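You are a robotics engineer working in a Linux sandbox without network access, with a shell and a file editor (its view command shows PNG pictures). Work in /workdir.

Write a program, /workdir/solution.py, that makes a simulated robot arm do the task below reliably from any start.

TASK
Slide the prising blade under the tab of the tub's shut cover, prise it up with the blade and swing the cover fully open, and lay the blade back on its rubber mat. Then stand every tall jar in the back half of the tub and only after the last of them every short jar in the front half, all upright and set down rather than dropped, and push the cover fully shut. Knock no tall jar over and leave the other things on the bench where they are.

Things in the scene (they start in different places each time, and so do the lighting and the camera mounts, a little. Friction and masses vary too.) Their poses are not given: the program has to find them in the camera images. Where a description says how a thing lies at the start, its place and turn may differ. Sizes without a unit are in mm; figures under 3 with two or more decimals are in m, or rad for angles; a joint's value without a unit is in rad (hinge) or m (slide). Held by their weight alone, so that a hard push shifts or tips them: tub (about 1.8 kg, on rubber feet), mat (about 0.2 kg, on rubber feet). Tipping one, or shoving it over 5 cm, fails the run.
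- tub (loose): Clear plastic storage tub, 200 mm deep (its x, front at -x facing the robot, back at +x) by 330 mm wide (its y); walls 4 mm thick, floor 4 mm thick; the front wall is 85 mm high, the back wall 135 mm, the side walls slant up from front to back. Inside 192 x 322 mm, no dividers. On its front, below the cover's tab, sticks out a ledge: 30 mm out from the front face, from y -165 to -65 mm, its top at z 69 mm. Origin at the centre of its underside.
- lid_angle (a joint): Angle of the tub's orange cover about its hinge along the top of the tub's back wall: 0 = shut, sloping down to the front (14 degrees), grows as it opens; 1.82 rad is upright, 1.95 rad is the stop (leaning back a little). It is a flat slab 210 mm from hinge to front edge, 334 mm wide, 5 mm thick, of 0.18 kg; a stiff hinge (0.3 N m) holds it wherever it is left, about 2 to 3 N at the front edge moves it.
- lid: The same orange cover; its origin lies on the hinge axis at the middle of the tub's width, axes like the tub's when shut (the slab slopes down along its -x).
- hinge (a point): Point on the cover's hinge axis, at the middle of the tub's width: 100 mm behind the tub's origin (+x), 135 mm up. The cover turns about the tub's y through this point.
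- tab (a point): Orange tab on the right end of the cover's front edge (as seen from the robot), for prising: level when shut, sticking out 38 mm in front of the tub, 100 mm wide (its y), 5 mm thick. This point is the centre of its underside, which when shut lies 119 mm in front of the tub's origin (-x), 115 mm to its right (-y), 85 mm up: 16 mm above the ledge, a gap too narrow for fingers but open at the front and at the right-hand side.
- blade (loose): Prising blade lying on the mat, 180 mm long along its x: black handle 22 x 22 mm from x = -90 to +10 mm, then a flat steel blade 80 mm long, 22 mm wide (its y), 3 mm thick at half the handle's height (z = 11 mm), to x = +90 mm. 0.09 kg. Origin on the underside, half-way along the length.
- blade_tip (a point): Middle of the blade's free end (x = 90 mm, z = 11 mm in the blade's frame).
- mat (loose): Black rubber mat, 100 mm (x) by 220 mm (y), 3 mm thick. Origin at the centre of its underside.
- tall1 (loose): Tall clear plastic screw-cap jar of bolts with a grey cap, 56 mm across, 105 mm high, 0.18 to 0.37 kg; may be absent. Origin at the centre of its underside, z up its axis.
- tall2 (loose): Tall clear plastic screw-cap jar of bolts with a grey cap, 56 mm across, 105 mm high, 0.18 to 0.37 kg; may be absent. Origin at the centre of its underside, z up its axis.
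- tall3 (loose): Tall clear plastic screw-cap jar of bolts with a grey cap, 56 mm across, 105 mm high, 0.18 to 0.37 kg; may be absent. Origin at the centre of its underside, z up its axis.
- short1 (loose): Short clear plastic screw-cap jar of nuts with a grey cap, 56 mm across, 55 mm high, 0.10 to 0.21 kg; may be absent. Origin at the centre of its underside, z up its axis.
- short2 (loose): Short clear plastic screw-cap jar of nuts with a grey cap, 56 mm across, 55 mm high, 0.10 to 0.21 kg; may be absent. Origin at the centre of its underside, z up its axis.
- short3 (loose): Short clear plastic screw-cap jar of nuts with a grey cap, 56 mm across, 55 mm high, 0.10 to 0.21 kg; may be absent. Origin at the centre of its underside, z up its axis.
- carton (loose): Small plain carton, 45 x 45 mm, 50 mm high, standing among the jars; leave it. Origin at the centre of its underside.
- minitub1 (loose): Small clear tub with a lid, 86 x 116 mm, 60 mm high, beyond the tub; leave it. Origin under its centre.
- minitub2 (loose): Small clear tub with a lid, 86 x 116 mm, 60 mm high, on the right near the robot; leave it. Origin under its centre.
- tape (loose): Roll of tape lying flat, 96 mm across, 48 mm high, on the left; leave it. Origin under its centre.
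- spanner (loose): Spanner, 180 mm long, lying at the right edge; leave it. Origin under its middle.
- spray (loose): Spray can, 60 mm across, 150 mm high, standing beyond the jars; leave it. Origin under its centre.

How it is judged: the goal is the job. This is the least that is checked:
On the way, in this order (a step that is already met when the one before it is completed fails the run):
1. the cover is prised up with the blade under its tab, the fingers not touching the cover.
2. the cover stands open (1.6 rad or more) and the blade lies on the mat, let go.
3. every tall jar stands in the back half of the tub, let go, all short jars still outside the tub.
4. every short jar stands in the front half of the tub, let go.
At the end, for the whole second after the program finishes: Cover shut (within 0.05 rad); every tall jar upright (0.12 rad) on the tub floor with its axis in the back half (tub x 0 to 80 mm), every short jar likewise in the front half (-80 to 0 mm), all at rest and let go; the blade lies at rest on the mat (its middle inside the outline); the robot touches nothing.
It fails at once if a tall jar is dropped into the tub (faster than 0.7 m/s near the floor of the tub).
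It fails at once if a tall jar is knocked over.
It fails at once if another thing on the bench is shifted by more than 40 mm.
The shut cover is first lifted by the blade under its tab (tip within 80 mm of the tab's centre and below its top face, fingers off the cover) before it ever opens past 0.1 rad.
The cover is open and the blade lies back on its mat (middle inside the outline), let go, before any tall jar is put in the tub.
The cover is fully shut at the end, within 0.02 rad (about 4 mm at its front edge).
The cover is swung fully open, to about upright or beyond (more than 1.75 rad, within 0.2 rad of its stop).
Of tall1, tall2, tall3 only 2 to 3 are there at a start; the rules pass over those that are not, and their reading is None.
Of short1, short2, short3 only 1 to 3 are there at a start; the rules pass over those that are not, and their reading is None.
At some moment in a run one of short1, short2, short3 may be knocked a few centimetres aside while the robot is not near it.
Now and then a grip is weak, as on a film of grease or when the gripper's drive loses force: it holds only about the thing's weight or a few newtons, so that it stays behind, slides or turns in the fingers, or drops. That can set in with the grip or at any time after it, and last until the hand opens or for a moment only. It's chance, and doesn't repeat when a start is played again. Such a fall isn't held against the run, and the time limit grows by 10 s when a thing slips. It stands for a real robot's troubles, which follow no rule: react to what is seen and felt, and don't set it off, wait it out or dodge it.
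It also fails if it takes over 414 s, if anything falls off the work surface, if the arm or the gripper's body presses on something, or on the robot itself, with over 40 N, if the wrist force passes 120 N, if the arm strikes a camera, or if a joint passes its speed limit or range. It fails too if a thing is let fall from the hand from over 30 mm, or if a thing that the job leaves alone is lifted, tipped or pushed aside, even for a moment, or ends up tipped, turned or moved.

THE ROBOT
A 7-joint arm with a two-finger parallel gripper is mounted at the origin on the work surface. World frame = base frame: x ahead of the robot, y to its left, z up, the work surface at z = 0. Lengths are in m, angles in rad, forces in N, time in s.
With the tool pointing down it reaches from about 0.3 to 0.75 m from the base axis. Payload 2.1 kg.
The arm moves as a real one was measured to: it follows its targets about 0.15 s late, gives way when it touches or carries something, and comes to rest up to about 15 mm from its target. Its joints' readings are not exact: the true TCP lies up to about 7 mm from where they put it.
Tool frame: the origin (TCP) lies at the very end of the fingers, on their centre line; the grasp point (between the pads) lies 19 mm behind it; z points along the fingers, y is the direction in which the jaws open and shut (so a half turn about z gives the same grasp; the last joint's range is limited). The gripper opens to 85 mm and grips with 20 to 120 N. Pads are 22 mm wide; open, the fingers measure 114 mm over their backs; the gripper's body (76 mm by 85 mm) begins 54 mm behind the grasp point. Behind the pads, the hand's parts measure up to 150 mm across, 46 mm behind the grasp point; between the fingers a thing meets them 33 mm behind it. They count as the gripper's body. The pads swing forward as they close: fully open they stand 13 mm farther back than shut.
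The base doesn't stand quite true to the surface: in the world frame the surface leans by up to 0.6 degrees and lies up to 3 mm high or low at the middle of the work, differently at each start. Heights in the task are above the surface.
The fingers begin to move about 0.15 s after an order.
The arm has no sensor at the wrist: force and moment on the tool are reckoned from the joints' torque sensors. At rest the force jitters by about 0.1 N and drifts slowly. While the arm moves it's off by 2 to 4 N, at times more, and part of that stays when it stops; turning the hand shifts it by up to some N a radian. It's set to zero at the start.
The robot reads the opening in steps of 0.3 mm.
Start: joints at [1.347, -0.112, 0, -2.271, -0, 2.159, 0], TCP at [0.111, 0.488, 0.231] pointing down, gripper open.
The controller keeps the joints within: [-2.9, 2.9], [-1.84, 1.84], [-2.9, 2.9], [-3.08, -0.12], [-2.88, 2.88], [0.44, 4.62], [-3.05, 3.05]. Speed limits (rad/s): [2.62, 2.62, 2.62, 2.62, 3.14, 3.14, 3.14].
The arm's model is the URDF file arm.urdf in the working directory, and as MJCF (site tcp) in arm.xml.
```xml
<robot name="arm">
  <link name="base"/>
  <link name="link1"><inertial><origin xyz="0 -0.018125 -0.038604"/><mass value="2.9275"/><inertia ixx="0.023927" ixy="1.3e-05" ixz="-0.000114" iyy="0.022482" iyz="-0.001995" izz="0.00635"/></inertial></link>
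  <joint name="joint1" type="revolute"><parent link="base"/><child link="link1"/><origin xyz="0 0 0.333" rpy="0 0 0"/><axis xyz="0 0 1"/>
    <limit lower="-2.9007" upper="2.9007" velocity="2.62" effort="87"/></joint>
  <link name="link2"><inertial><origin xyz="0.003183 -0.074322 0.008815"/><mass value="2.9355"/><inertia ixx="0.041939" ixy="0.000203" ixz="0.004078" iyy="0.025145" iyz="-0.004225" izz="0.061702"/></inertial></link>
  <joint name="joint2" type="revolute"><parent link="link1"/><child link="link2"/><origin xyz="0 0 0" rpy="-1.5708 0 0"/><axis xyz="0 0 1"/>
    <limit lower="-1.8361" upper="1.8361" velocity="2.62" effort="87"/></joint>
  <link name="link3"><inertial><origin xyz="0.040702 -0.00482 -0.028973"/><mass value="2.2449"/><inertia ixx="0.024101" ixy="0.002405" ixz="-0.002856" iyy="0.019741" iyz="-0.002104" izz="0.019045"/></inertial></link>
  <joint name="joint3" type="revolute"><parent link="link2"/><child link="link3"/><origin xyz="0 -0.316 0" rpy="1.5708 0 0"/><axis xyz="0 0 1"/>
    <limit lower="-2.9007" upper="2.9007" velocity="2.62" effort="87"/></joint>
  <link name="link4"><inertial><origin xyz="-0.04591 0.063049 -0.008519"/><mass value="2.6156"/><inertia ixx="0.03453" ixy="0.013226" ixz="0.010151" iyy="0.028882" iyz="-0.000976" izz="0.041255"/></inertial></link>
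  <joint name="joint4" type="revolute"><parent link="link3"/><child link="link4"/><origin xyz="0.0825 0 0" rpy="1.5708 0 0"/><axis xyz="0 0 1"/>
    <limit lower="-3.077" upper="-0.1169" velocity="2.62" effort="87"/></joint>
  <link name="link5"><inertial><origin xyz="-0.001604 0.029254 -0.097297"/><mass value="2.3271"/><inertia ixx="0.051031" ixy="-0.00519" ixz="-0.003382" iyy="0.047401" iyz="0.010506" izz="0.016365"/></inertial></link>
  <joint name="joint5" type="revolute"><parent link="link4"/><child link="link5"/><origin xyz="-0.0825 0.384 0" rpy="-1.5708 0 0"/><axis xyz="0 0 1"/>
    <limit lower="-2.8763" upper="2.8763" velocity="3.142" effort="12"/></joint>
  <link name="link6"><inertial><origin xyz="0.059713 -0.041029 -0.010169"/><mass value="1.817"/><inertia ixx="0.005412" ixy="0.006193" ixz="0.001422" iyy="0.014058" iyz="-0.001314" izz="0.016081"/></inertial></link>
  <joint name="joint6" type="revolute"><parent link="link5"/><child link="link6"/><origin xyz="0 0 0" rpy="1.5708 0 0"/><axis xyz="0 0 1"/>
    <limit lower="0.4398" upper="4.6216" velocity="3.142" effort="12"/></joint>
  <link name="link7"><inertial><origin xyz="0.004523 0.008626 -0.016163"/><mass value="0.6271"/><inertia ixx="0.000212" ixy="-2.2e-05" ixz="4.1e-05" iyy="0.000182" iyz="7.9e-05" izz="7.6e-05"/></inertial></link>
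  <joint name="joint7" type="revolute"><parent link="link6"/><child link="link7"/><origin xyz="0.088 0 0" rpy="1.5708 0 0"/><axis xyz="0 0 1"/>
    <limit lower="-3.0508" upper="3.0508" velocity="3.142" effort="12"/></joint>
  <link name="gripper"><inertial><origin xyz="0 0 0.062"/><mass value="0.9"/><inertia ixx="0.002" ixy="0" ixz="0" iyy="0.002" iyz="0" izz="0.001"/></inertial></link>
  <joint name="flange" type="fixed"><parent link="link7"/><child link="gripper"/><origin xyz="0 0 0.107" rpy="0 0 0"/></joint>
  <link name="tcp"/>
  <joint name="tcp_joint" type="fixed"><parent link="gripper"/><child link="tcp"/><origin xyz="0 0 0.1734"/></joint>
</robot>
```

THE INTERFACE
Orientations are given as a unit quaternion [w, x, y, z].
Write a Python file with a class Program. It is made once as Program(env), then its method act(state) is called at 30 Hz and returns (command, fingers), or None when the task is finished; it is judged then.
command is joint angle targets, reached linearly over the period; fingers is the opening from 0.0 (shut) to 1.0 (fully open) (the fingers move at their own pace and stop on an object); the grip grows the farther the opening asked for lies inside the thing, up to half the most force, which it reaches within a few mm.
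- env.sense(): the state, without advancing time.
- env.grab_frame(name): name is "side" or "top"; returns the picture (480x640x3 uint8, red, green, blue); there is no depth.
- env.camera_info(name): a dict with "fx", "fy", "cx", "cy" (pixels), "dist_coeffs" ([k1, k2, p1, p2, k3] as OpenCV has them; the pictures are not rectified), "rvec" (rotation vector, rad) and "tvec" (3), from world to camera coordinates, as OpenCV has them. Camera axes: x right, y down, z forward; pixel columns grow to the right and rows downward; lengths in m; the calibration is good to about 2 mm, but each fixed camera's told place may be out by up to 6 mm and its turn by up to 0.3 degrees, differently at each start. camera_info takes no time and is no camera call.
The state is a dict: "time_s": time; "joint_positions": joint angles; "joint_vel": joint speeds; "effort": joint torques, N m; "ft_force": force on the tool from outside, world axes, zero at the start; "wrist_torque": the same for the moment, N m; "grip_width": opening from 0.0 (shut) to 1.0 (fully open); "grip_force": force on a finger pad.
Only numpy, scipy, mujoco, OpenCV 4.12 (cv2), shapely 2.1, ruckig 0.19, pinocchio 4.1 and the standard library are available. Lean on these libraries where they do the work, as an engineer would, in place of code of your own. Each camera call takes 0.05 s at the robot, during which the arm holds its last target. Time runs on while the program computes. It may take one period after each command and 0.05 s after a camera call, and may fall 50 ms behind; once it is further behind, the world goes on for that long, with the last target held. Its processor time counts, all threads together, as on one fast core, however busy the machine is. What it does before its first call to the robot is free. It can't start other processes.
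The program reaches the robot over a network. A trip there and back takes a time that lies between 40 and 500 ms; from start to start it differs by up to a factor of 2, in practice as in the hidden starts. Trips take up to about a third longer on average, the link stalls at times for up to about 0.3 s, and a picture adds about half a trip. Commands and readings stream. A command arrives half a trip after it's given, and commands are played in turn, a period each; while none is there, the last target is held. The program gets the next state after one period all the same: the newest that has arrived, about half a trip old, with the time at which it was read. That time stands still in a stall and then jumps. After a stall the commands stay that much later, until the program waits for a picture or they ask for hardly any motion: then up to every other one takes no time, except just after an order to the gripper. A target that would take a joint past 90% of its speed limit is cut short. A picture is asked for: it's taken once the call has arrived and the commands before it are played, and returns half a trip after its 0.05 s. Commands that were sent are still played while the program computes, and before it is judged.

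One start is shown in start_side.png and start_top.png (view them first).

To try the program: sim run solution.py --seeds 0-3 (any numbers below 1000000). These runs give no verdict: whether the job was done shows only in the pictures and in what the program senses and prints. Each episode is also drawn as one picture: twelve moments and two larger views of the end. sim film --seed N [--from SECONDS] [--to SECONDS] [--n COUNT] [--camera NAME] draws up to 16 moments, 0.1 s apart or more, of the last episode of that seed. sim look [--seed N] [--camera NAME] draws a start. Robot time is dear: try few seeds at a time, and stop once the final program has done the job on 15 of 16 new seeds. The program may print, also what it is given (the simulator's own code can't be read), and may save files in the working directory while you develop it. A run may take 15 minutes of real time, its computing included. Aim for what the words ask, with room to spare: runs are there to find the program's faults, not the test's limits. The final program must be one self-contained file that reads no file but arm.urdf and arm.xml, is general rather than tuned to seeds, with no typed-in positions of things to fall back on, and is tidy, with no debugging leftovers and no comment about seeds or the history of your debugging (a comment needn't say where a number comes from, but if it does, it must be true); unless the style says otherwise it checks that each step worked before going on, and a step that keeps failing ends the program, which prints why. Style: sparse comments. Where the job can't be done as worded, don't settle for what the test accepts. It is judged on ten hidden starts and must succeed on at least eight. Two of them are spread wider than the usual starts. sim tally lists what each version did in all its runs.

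View /workdir/start_side.png

View /workdir/start_top.png

```bash
cd /workdir; ls -la; cat arm.xml; sim --help; nproc; python -V
```

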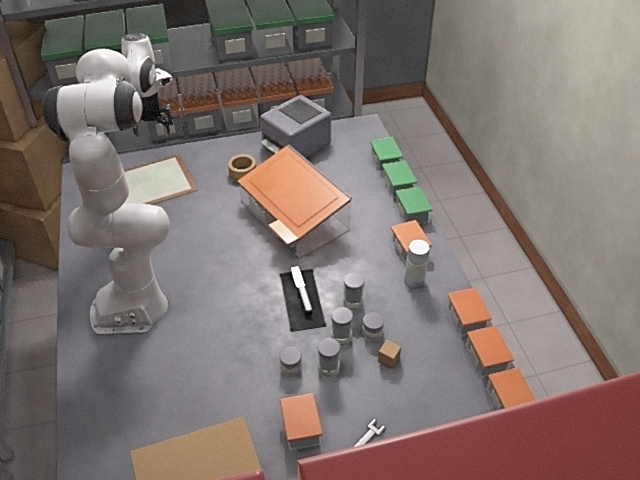

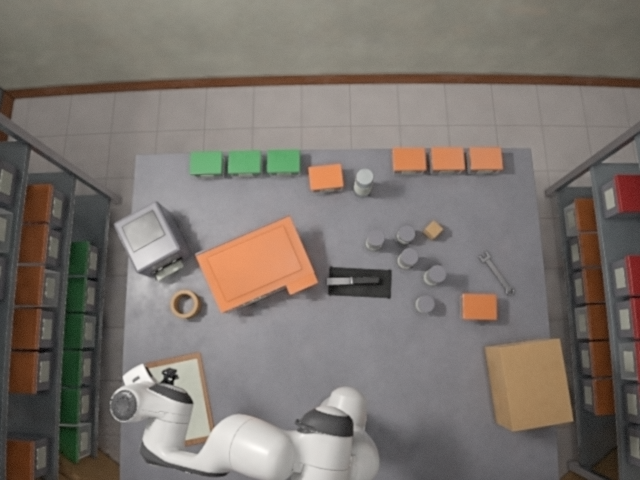

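```text
total 840
drwxr-xr-x  3 agent agent   4096 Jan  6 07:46 .
drwxr-xr-x 23 root  root    4096 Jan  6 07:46 ..
-rw-r--r--  1 agent agent   3548 Jan  1  1970 arm.urdf
-rw-r--r--  1 agent agent   2521 Jan  1  1970 arm.xml
drwxr-xr-x  2 agent agent   4096 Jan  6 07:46 pics
-rw-r--r--  1 agent agent 460234 Jan  1  1970 start_side.png
-rw-r--r--  1 agent agent 374348 Jan  1  1970 start_top.png
<mujoco model="arm">
  <compiler angle="radian" eulerseq="XYZ"/>
  <worldbody>
    <body name="link1" pos="0 0 0.333" euler="0 0 0">
      <joint name="joint1" axis="0 0 1" range="-2.9007 2.9007" armature="0.135"/>
      <inertial pos="0 -0.018125 -0.038604" mass="2.9275" fullinertia="0.023927 0.022482 0.00635 1.3e-05 -0.000114 -0.001995"/>
      <body name="link2" pos="0 0 0" euler="-1.5708 0 0">
        <joint name="joint2" axis="0 0 1" range="-1.8361 1.8361" armature="0.271"/>
        <inertial pos="0.003183 -0.074322 0.008815" mass="2.9355" fullinertia="0.041939 0.025145 0.061702 0.000203 0.004078 -0.004225"/>
        <body name="link3" pos="0 -0.316 0" euler="1.5708 0 0">
          <joint name="joint3" axis="0 0 1" range="-2.9007 2.9007" armature="0.0984"/>
          <inertial pos="0.040702 -0.00482 -0.028973" mass="2.2449" fullinertia="0.024101 0.019741 0.019045 0.002405 -0.002856 -0.002104"/>
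          <body name="link4" pos="0.0825 0 0" euler="1.5708 0 0">
            <joint name="joint4" axis="0 0 1" range="-3.077 -0.1169" armature="0.0771"/>
            <inertial pos="-0.04591 0.063049 -0.008519" mass="2.6156" fullinertia="0.03453 0.028882 0.041255 0.013226 0.010151 -0.000976"/>
            <body name="link5" pos="-0.0825 0.384 0" euler="-1.5708 0 0">
              <joint name="joint5" axis="0 0 1" range="-2.8763 2.8763" armature="0.0378"/>
              <inertial pos="-0.001604 0.029254 -0.097297" mass="2.3271" fullinertia="0.051031 0.047401 0.016365 -0.00519 -0.003382 0.010506"/>
              <body name="link6" pos="0 0 0" euler="1.5708 0 0">
                <joint name="joint6" axis="0 0 1" range="0.4398 4.6216" armature="0.0402"/>
                <inertial pos="0.059713 -0.041029 -0.010169" mass="1.817" fullinertia="0.005412 0.014058 0.016081 0.006193 0.001422 -0.001314"/>
                <body name="link7" pos="0.088 0 0" euler="1.5708 0 0">
                  <joint name="joint7" axis="0 0 1" range="-3.0508 3.0508" armature="0.0228"/>
                  <inertial pos="0.004523 0.008626 -0.016163" mass="0.6271" fullinertia="0.000212 0.000182 7.6e-05 -2.2e-05 4.1e-05 7.9e-05"/>
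                  <body name="gripper" pos="0 0 0.107" euler="0 0 0">
                    <inertial pos="0 0 0.062" mass="0.9" diaginertia="0.002 0.002 0.001"/>
                    <site name="tcp" pos="0 0 0.1734"/>
                  </body>
                </body>
              </body>
            </body>
          </body>
        </body>
      </body>
    </body>
  </worldbody>
</mujoco>usage: sim [-h] {run,look,film,tally} ...

positional arguments:
  {run,look,film,tally}

options:
  -h, --help            show this help message and exit
4
Python 3.13.15
```

```bash
cd /workdir; sim run --help; sim look --help; sim film --help; sim tally --help; ls pics; python -c "import cv2,mujoco,scipy,ruckig,pinocchio;print(mujoco.__version__,scipy.__version__)"; pip list 2>/dev/null
```

```bash
cd /workdir; for s in 0 1 2 3; do sim look --seed $s; done; ls pics
```

```text
usage: sim run [-h] [--seeds SEEDS] [--film] program

positional arguments:
  program

options:
  -h, --help     show this help message and exit
  --seeds SEEDS
  --film
usage: sim look [-h] [--seed SEED] [--camera CAMERA]

options:
  -h, --help       show this help message and exit
  --seed SEED
  --camera CAMERA
usage: sim film [-h] [--seed SEED] [--from START] [--to STOP] [--n N]
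                [--camera CAMERA]

options:
  -h, --help       show this help message and exit
  --seed SEED
  --from START
  --to STOP
  --n N
  --camera CAMERA
usage: sim tally [-h] [program]

positional arguments:
  program

options:
  -h, --help  show this help message and exit
3.10.0 1.16.1
```

```text
picture: /workdir/pics/look_1.png
picture: /workdir/pics/look_2.png
picture: /workdir/pics/look_3.png
picture: /workdir/pics/look_4.png
look_1.png
look_2.png
look_3.png
look_4.png
```

View /workdir/pics/look_1.png

View /workdir/pics/look_2.png

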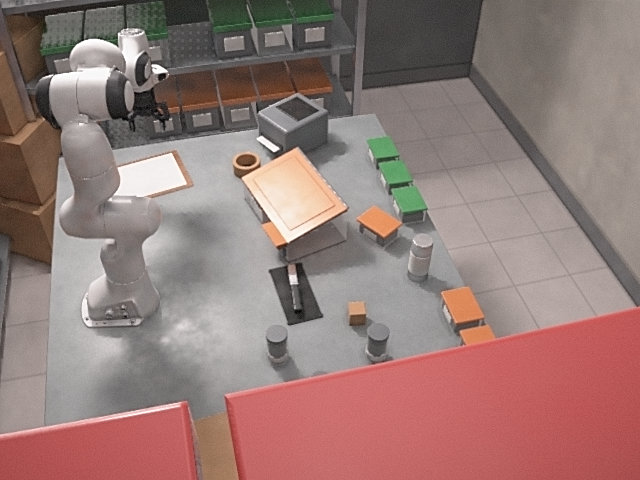

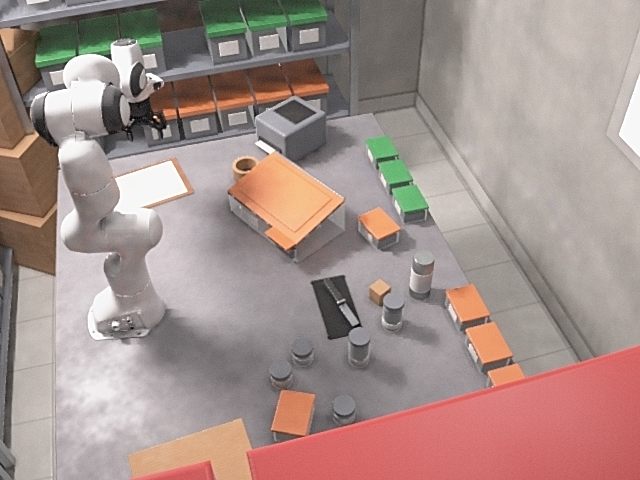

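```bash
cd /workdir; mkdir -p data dev; cat > dev/grab.py <<'E'
import numpy as np, pickle, time, os
class Program:
    def __init__(s, env):
        s.env=env
    def act(s, st):
        e=s.env
        d={'st':st,'info':{n:e.camera_info(n) for n in('side','top')},'im':{n:[e.grab_frame(n) for _ in range(3)] for n in('side','top')}}
        k=len(os.listdir('/workdir/data'))
        pickle.dump(d,open('/workdir/data/g%d_%d.pkl'%(k,int(abs(d['info']['top']['tvec'][0])*1e6)),'wb'))
        print(st,d['info'],e.sense()['time_s'])
        return None
E
time sim run dev/grab.py --seeds 0-1; ls data
```

```text
seed 0: ran (3.34 s)
  peaks (forces smoothed over 0.04 s; joint_speed as a share of its limit): {'wrist_N': 0.05, 'joint_speed': 0.0}
  printed:
    {'time_s': 0.0, 'joint_positions': array([ 1.34697950e+00, -1.08947434e-01,  3.95494219e-05, -2.27025860e+00,
            9.72520802e-09,  2.15928794e+00,  3.88754709e-05]), 'joint_vel': array([-2.54792572e-03, -7.06663738e-04, -1.91057202e-03, -1.81589528e-05,
            1.20702965e-03,  3.75718002e-03,  4.05443864e-04]), 'effort': array([-5.69197174e-02, -2.75645166e+01, -1.35990835e-01,  2.31264143e+01,
            6.62041706e-01,  2.45932075e+00, -9.22048952e-03]), 'ft_force': array([0., 0., 0.]), 'wrist_torque': array([-0.00317252, -0.0020521 , -0.00477197]), 'grip_force': 0.0, 'grip_width': 0.9999999999999999} {'side': {'fx': 658.8450656245844, 'fy': 658.8450656245844, 'cx': 322.94191221698196, 'cy': 243.75495270703283, 'dist_coeffs': array([-0.12829037,  0.        ,  0.        ,  0.        ,  0.        ]), 'rvec': array([ 2.34347757, -0.2831618 ,  0.12225491]), 'tvec': array([-0.5355853 ,  0.16823822,  1.87543764])}, 'top': {'fx': 476.0413767956842, 'fy': 476.0413767956842, 'cx': 330.6592046989892, 'cy': 244.5823099222479, 'dist_coeffs': array([-0.1107348,  0.       ,  0.       ,  0.       ,  0.       ]), 'rvec': array([ 2.10882915, -2.12526825,  0.20273688]), 'tvec': array([0.00378592, 0.56301269, 1.54783172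])}} 1.925
seed 1: ran (3.45 s)
  peaks (forces smoothed over 0.04 s; joint_speed as a share of its limit): {'wrist_N': 0.05, 'joint_speed': 0.0}
  printed:
    {'time_s': 0.0, 'joint_positions': array([ 1.34700432e+00, -1.08911397e-01,  4.79094706e-06, -2.27028130e+00,
            6.87094421e-06,  2.15935730e+00, -1.05223727e-05]), 'joint_vel': array([-0.00198859, -0.00038074,  0.00220034,  0.00132308,  0.00136941,
            0.00155485,  0.00134127]), 'effort': array([-2.36119770e-01, -2.73460479e+01, -3.26998335e-01,  2.32185108e+01,
            6.80524290e-01,  2.48322346e+00, -9.75413544e-03]), 'ft_force': array([0., 0., 0.]), 'wrist_torque': array([ 0.00470903, -0.01077403,  0.00318761]), 'grip_force': 0.0, 'grip_width': 0.9999999999999999} {'side': {'fx': 658.8450656245844, 'fy': 658.8450656245844, 'cx': 322.94191221698196, 'cy': 243.75495270703283, 'dist_coeffs': array([-0.12829037,  0.        ,  0.        ,  0.        ,  0.        ]), 'rvec': array([ 2.35262951, -0.33145748,  0.09622979]), 'tvec': array([-0.52616621,  0.19335962,  1.87896655])}, 'top': {'fx': 476.0413767956842, 'fy': 476.0413767956842, 'cx': 330.6592046989892, 'cy': 244.5823099222479, 'dist_coeffs': array([-0.1107348,  0.       ,  0.       ,  0.       ,  0.       ]), 'rvec': array([ 2.07935945, -2.15808634,  0.1998454 ]), 'tvec': array([0.0351395 , 0.55613681, 1.57169136])}} 2.0167
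2 run
g0_35139.pkl
g1_3785.pkl

real	0m9.251s
user	0m0.033s
sys	0m0.012s
```

```bash
cd /workdir; mv data/g1_3785.pkl data/s0.pkl; mv data/g0_35139.pkl data/s1.pkl
cat > dev/grab.py <<'E'
import numpy as np, pickle
class Program:
    def __init__(s, env):
        s.env=env
    def act(s, st):
        e=s.env
        d={'st':st,'info':{n:e.camera_info(n) for n in('side','top')},'im':{n:[e.grab_frame(n) for _ in range(2)] for n in('side','top')}}
        f='g%d.pkl'%int(abs(d['info']['top']['tvec'][1])*1e7)
        pickle.dump(d,open('/workdir/data/'+f,'wb'))
        print(f)
        return None
E
sim run dev/grab.py --seeds 2-19 > /tmp/o; grep seed /tmp/o | tr '\n' ' '; awk '/^seed/{s=$2; sub(":","",s)} /pkl/{print "mv data/"$1" data/s"s".pkl"}' /tmp/o | sh; ls data
cat > dev/m.py <<'E'
import pickle,cv2,numpy as np
def load(s):
    d=pickle.load(open(f'/workdir/data/s{s}.pkl','rb'));return d
if __name__=='__main__':
    for n in('side','top'):
        i=load(0)['info'][n];R=cv2.Rodrigues(i['rvec'])[0];print(n,-R.T@i['tvec'])
    T=[];S=[]
    for s in range(20):
        d=load(s);T.append(d['im']['top'][0][130:380,150:550]);S.append(d['im']['side'][0][130:480,180:500])
    g=lambda L,c:np.vstack([np.hstack(L[i:i+c]) for i in range(0,len(L),c)])[...,::-1]
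    cv2.imwrite('/tmp/T.png',g(T,4));cv2.imwrite('/tmp/S.png',g(S,5))
E
python dev/m.py
```

View /tmp/T.png

View /tmp/S.png

```text
seed 2: ran (2.44 s) seed 3: ran (2.65 s) seed 4: ran (2.85 s) seed 5: ran (2.64 s) seed 6: ran (2.66 s) seed 7: ran (3.18 s) seed 8: ran (2.88 s) seed 9: ran (2.68 s) seed 10: ran (2.49 s) seed 11: ran (2.97 s) seed 12: ran (2.56 s) seed 13: ran (2.7 s) seed 14: ran (2.63 s) seed 15: ran (2.55 s) seed 16: ran (2.73 s) seed 17: ran (2.62 s) seed 18: ran (2.74 s) seed 19: ran (2.88 s) s0.pkl
s1.pkl
s10.pkl
s11.pkl
s12.pkl
s13.pkl
s14.pkl
s15.pkl
s16.pkl
s17.pkl
s18.pkl
s19.pkl
s2.pkl
s3.pkl
s4.pkl
s5.pkl
s6.pkl
s7.pkl
s8.pkl
s9.pkl
side [ 0.22572435 -1.29766486  1.44828743]
top [ 0.25230984 -0.00598207  1.62760088]
```

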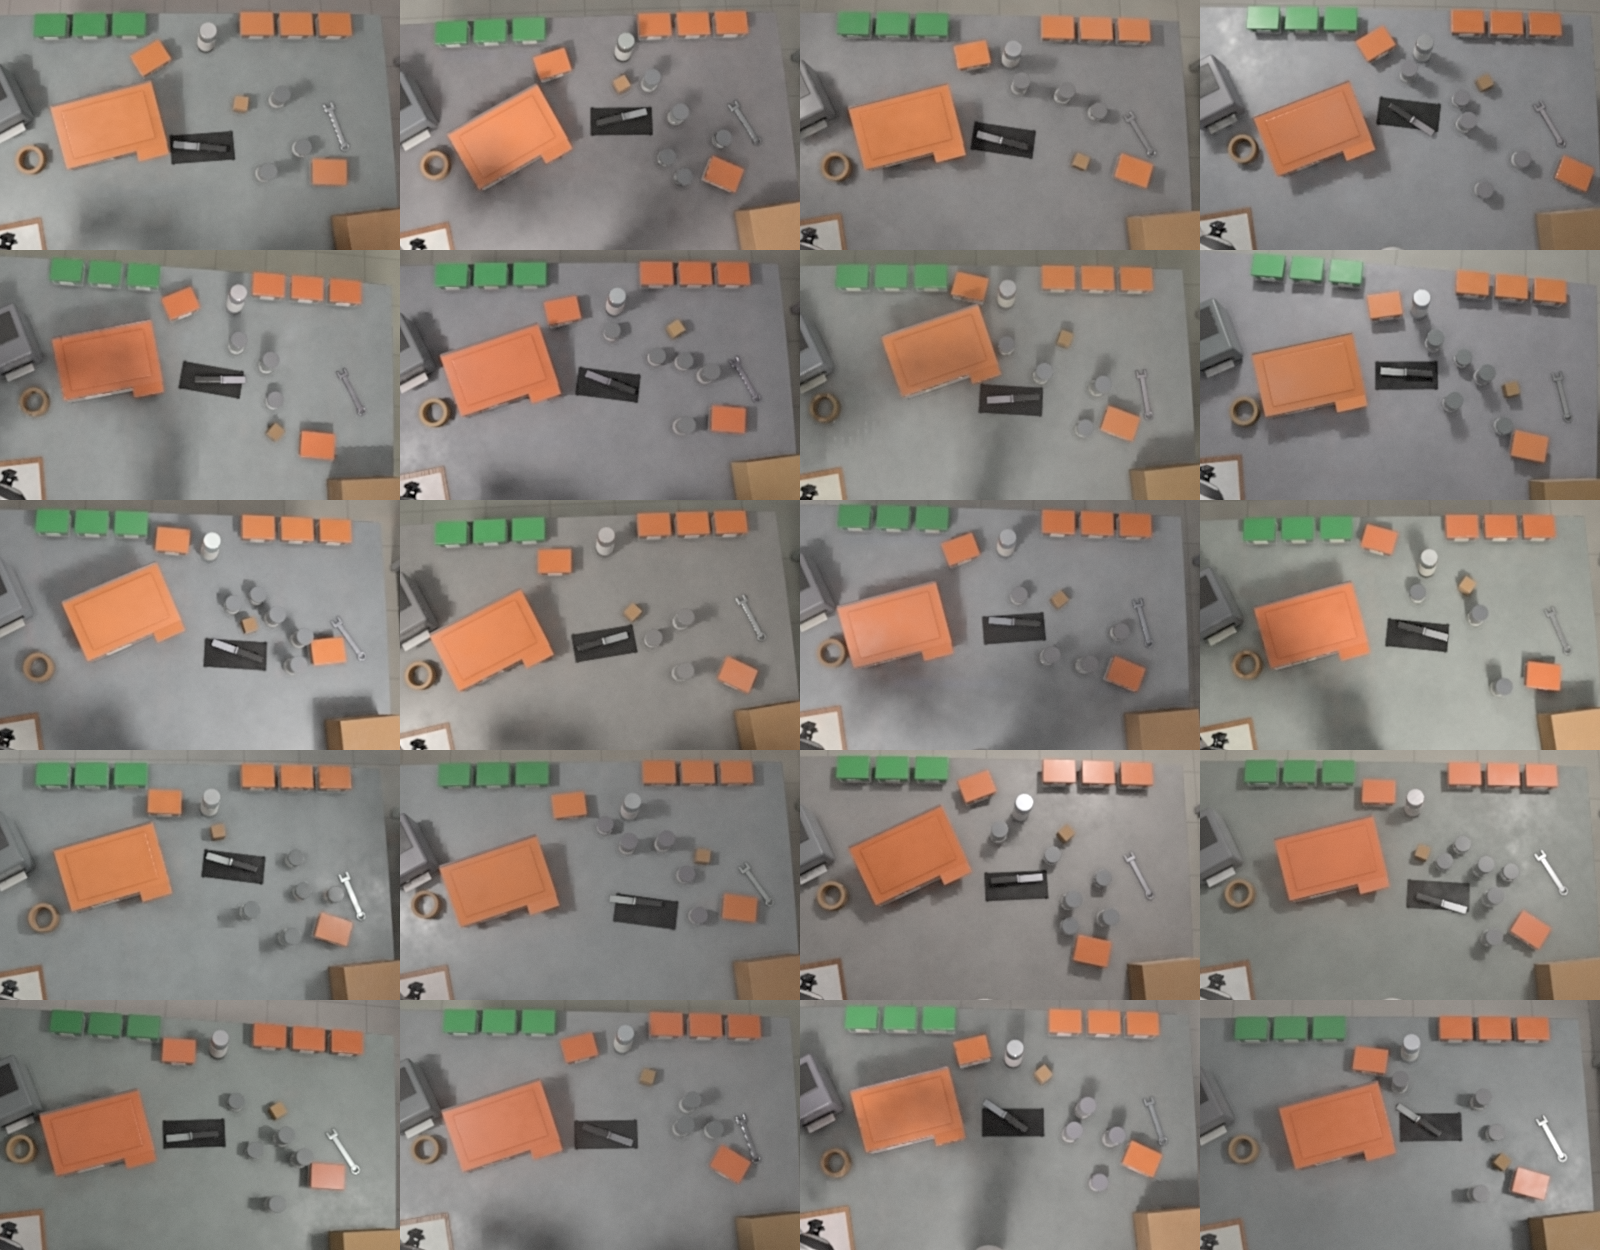

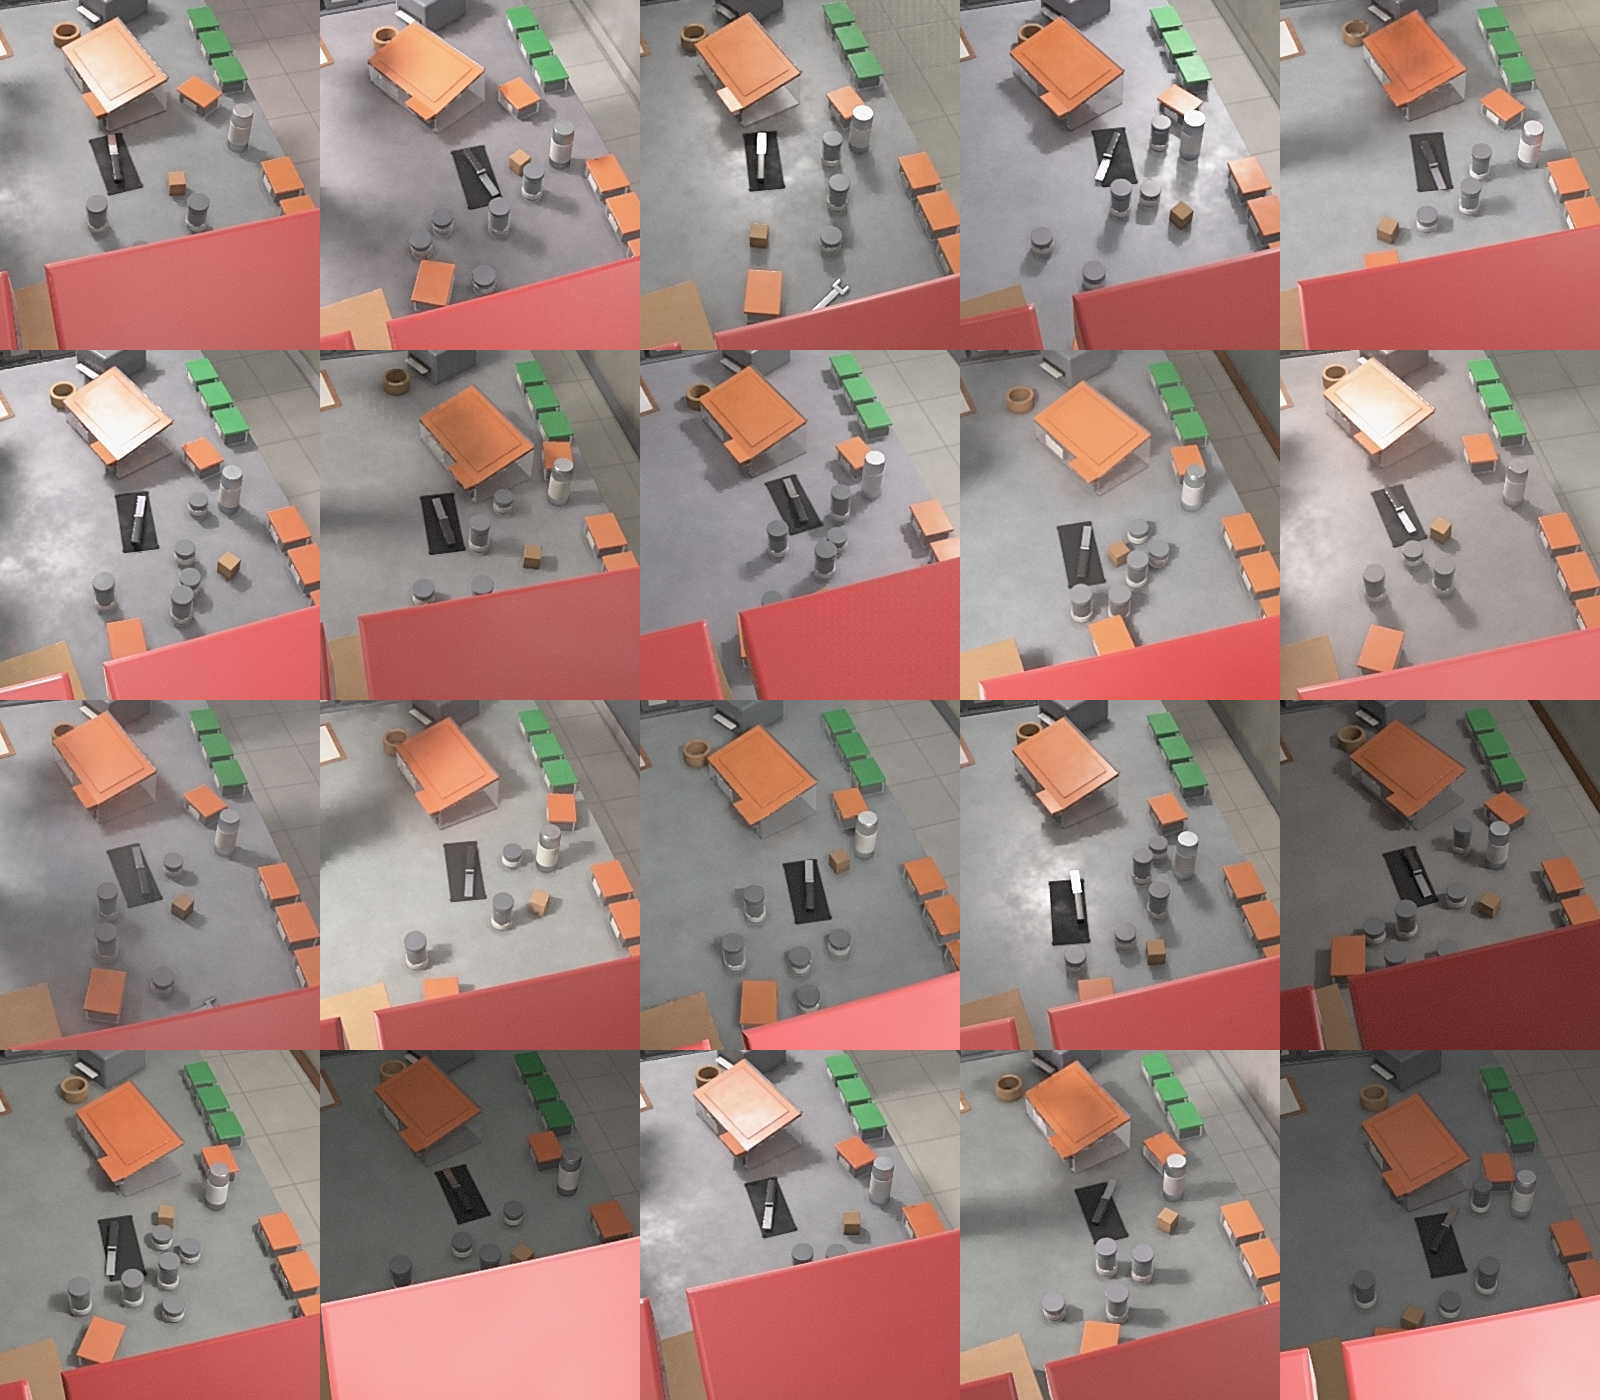

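```bash
cd /workdir; cat > dev/z.py <<'E'
import sys;sys.path.insert(0,'dev')
from m import *
T=[]
for s in [0,1,4,8,9,13,15,16,17]:
    d=load(s);im=np.mean(d['im']['top'],0)[190:345,315:490]
    g=im.mean(2);m=np.median(g)
    im=np.clip((im-m)*2.2+128,0,255).astype(np.uint8)
    T.append(cv2.resize(im,None,fx=3.4,fy=3.4,interpolation=cv2.INTER_CUBIC))
    a,b=d['im']['top'][:2];c,e=d['im']['side'][:2]
    print(s,m,(a.astype(float)-b)[200:300,350:450].std()/1.41,(c.astype(float)-e)[200:300,150:250].std()/1.41)
g=lambda L,c:np.vstack([np.hstack(L[i:i+c]) for i in range(0,len(L),c)])[...,::-1]
cv2.imwrite('/tmp/T.png',g(T,3))
T=[]
for s in [0,1,4,8,9,13,15,16,17]:
    d=load(s);im=np.mean(d['im']['side'],0)[240:430,250:450]
    g_=im.mean(2);m=np.median(g_[:60])
    im=np.clip(im/m*128,0,255).astype(np.uint8)
    T.append(cv2.resize(im,None,fx=2.8,fy=2.8,interpolation=cv2.INTER_CUBIC))
cv2.imwrite('/tmp/S.png',g(T,3))
E
python dev/z.py
```

View /tmp/T.png

View /tmp/S.png

```text
0 137.88888888888889 1.3729280564647472 2.533058509629928
1 119.66666666666667 1.565223340680085 2.4374444668907596
4 149.5 1.3139593418830704 2.517658955353798
8 158.83333333333334 1.3679485374669624 2.566202140059993
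9 134.0 1.3906313096246357 2.4083824532128646
13 123.83333333333333 1.5368962148205714 2.5104279271250385
15 138.66666666666666 1.3702002438135847 2.5886048808732647
16 134.16666666666666 1.4576637772080303 3.077286542583864
17 130.5 1.4266068325763626 2.5191734258556964
```

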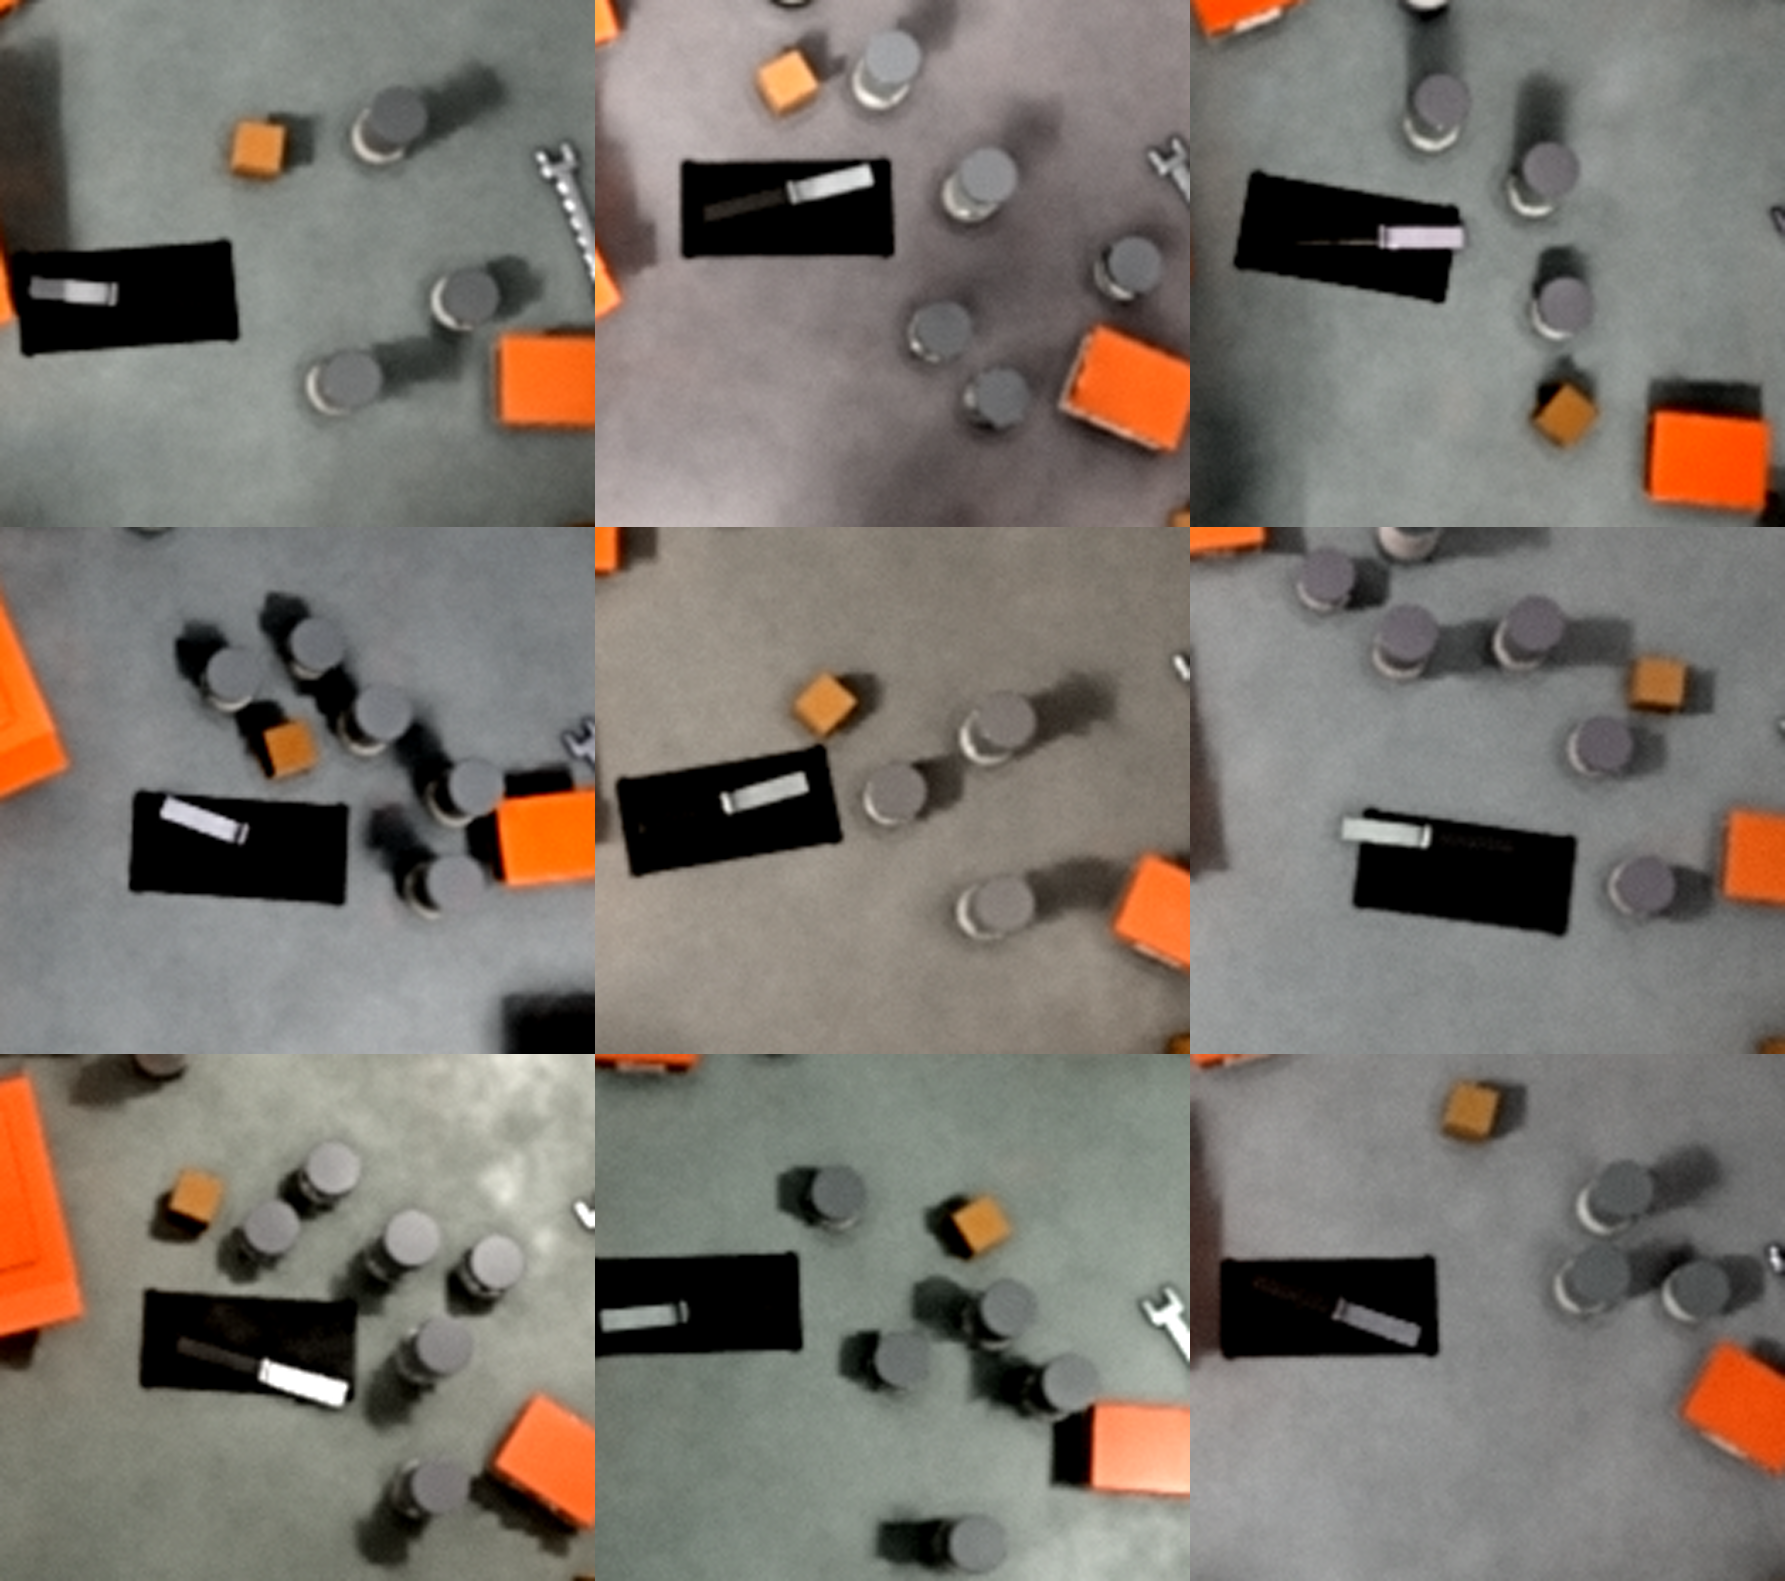

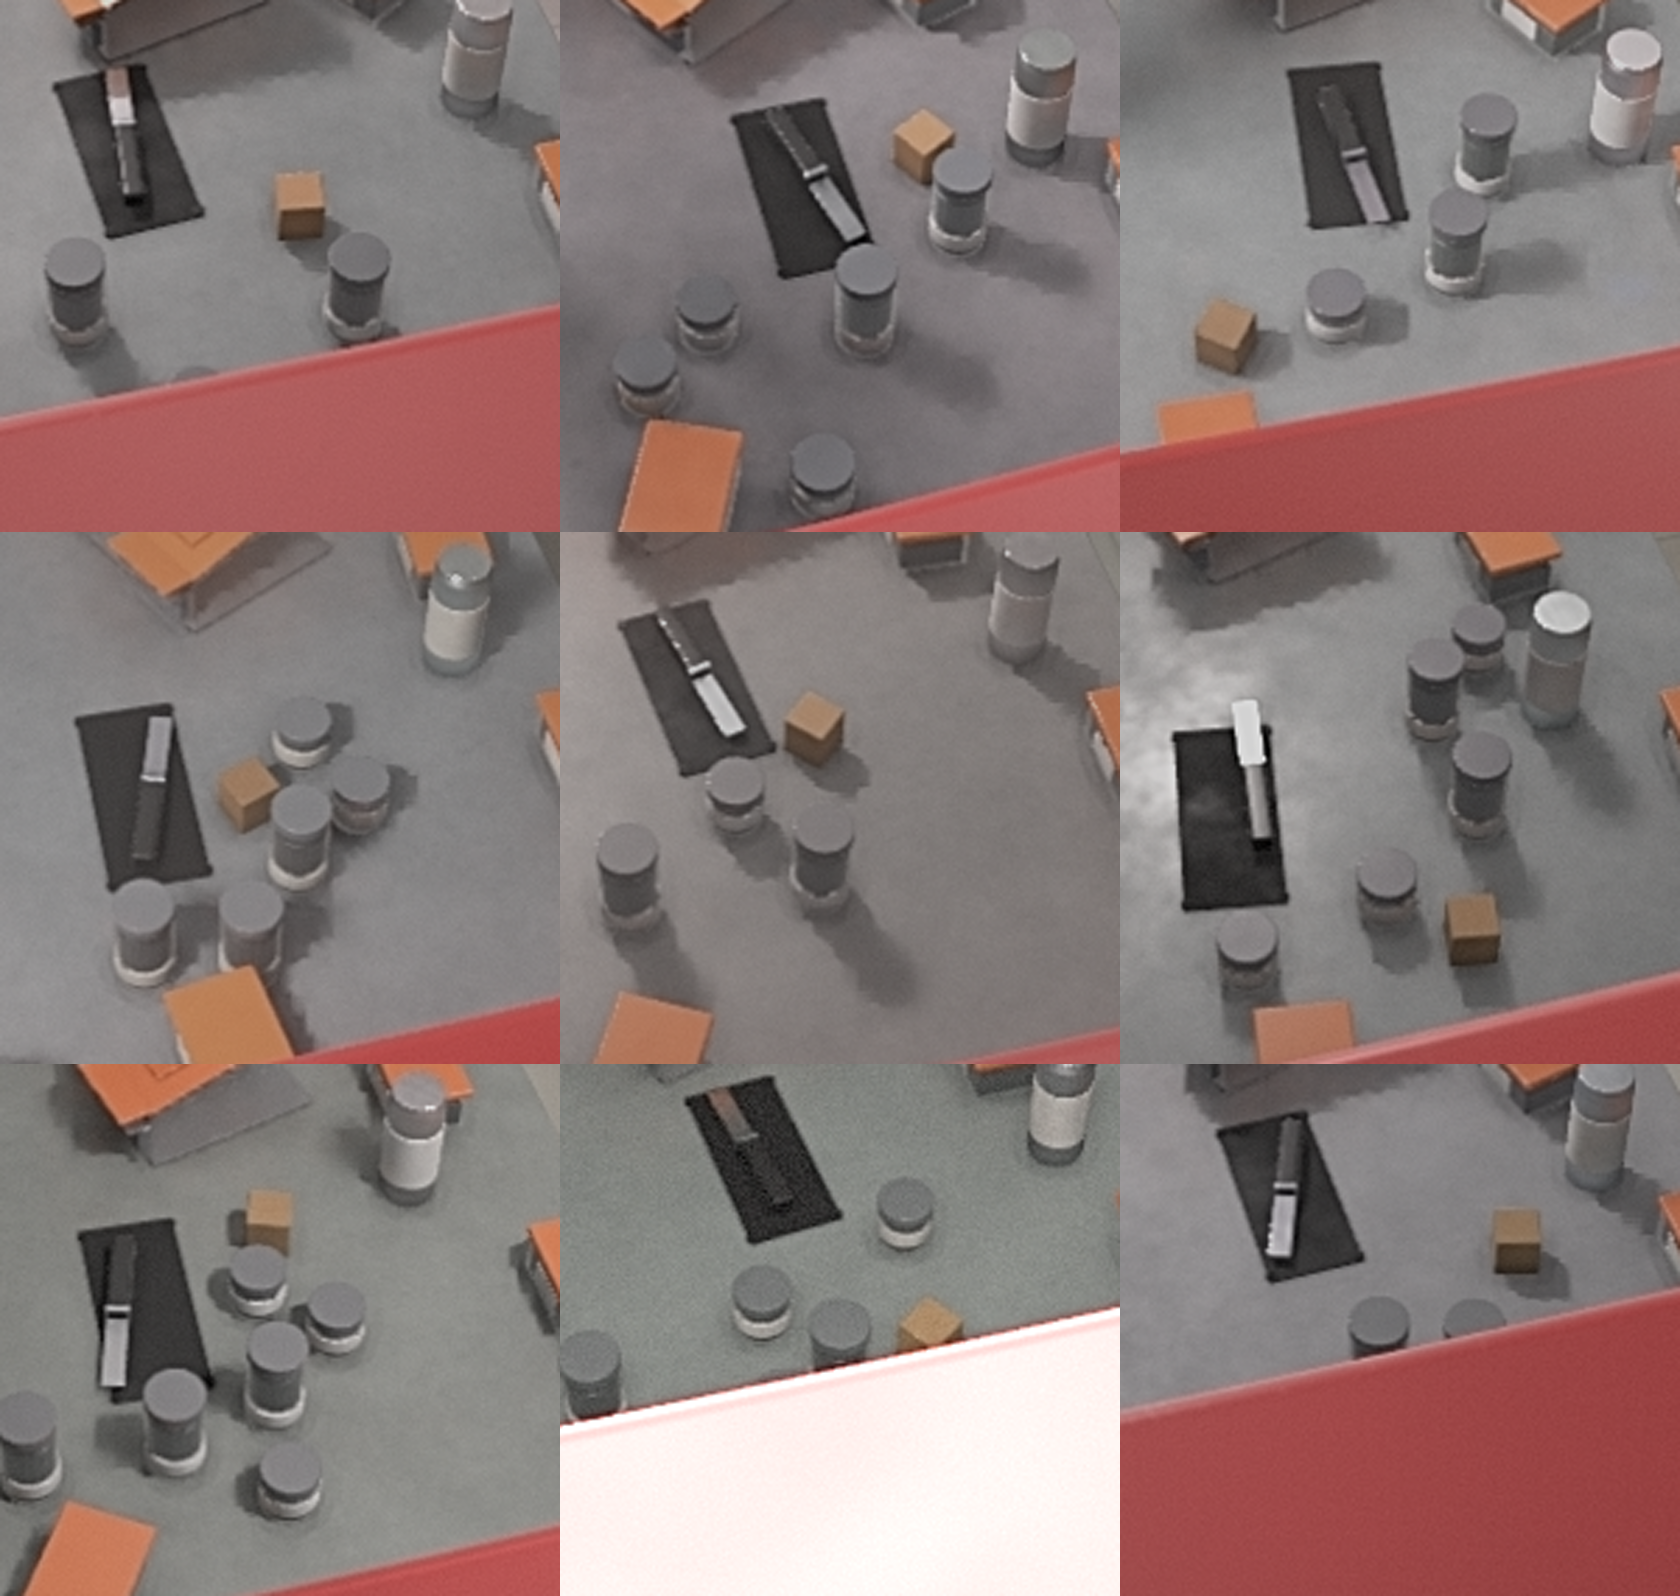

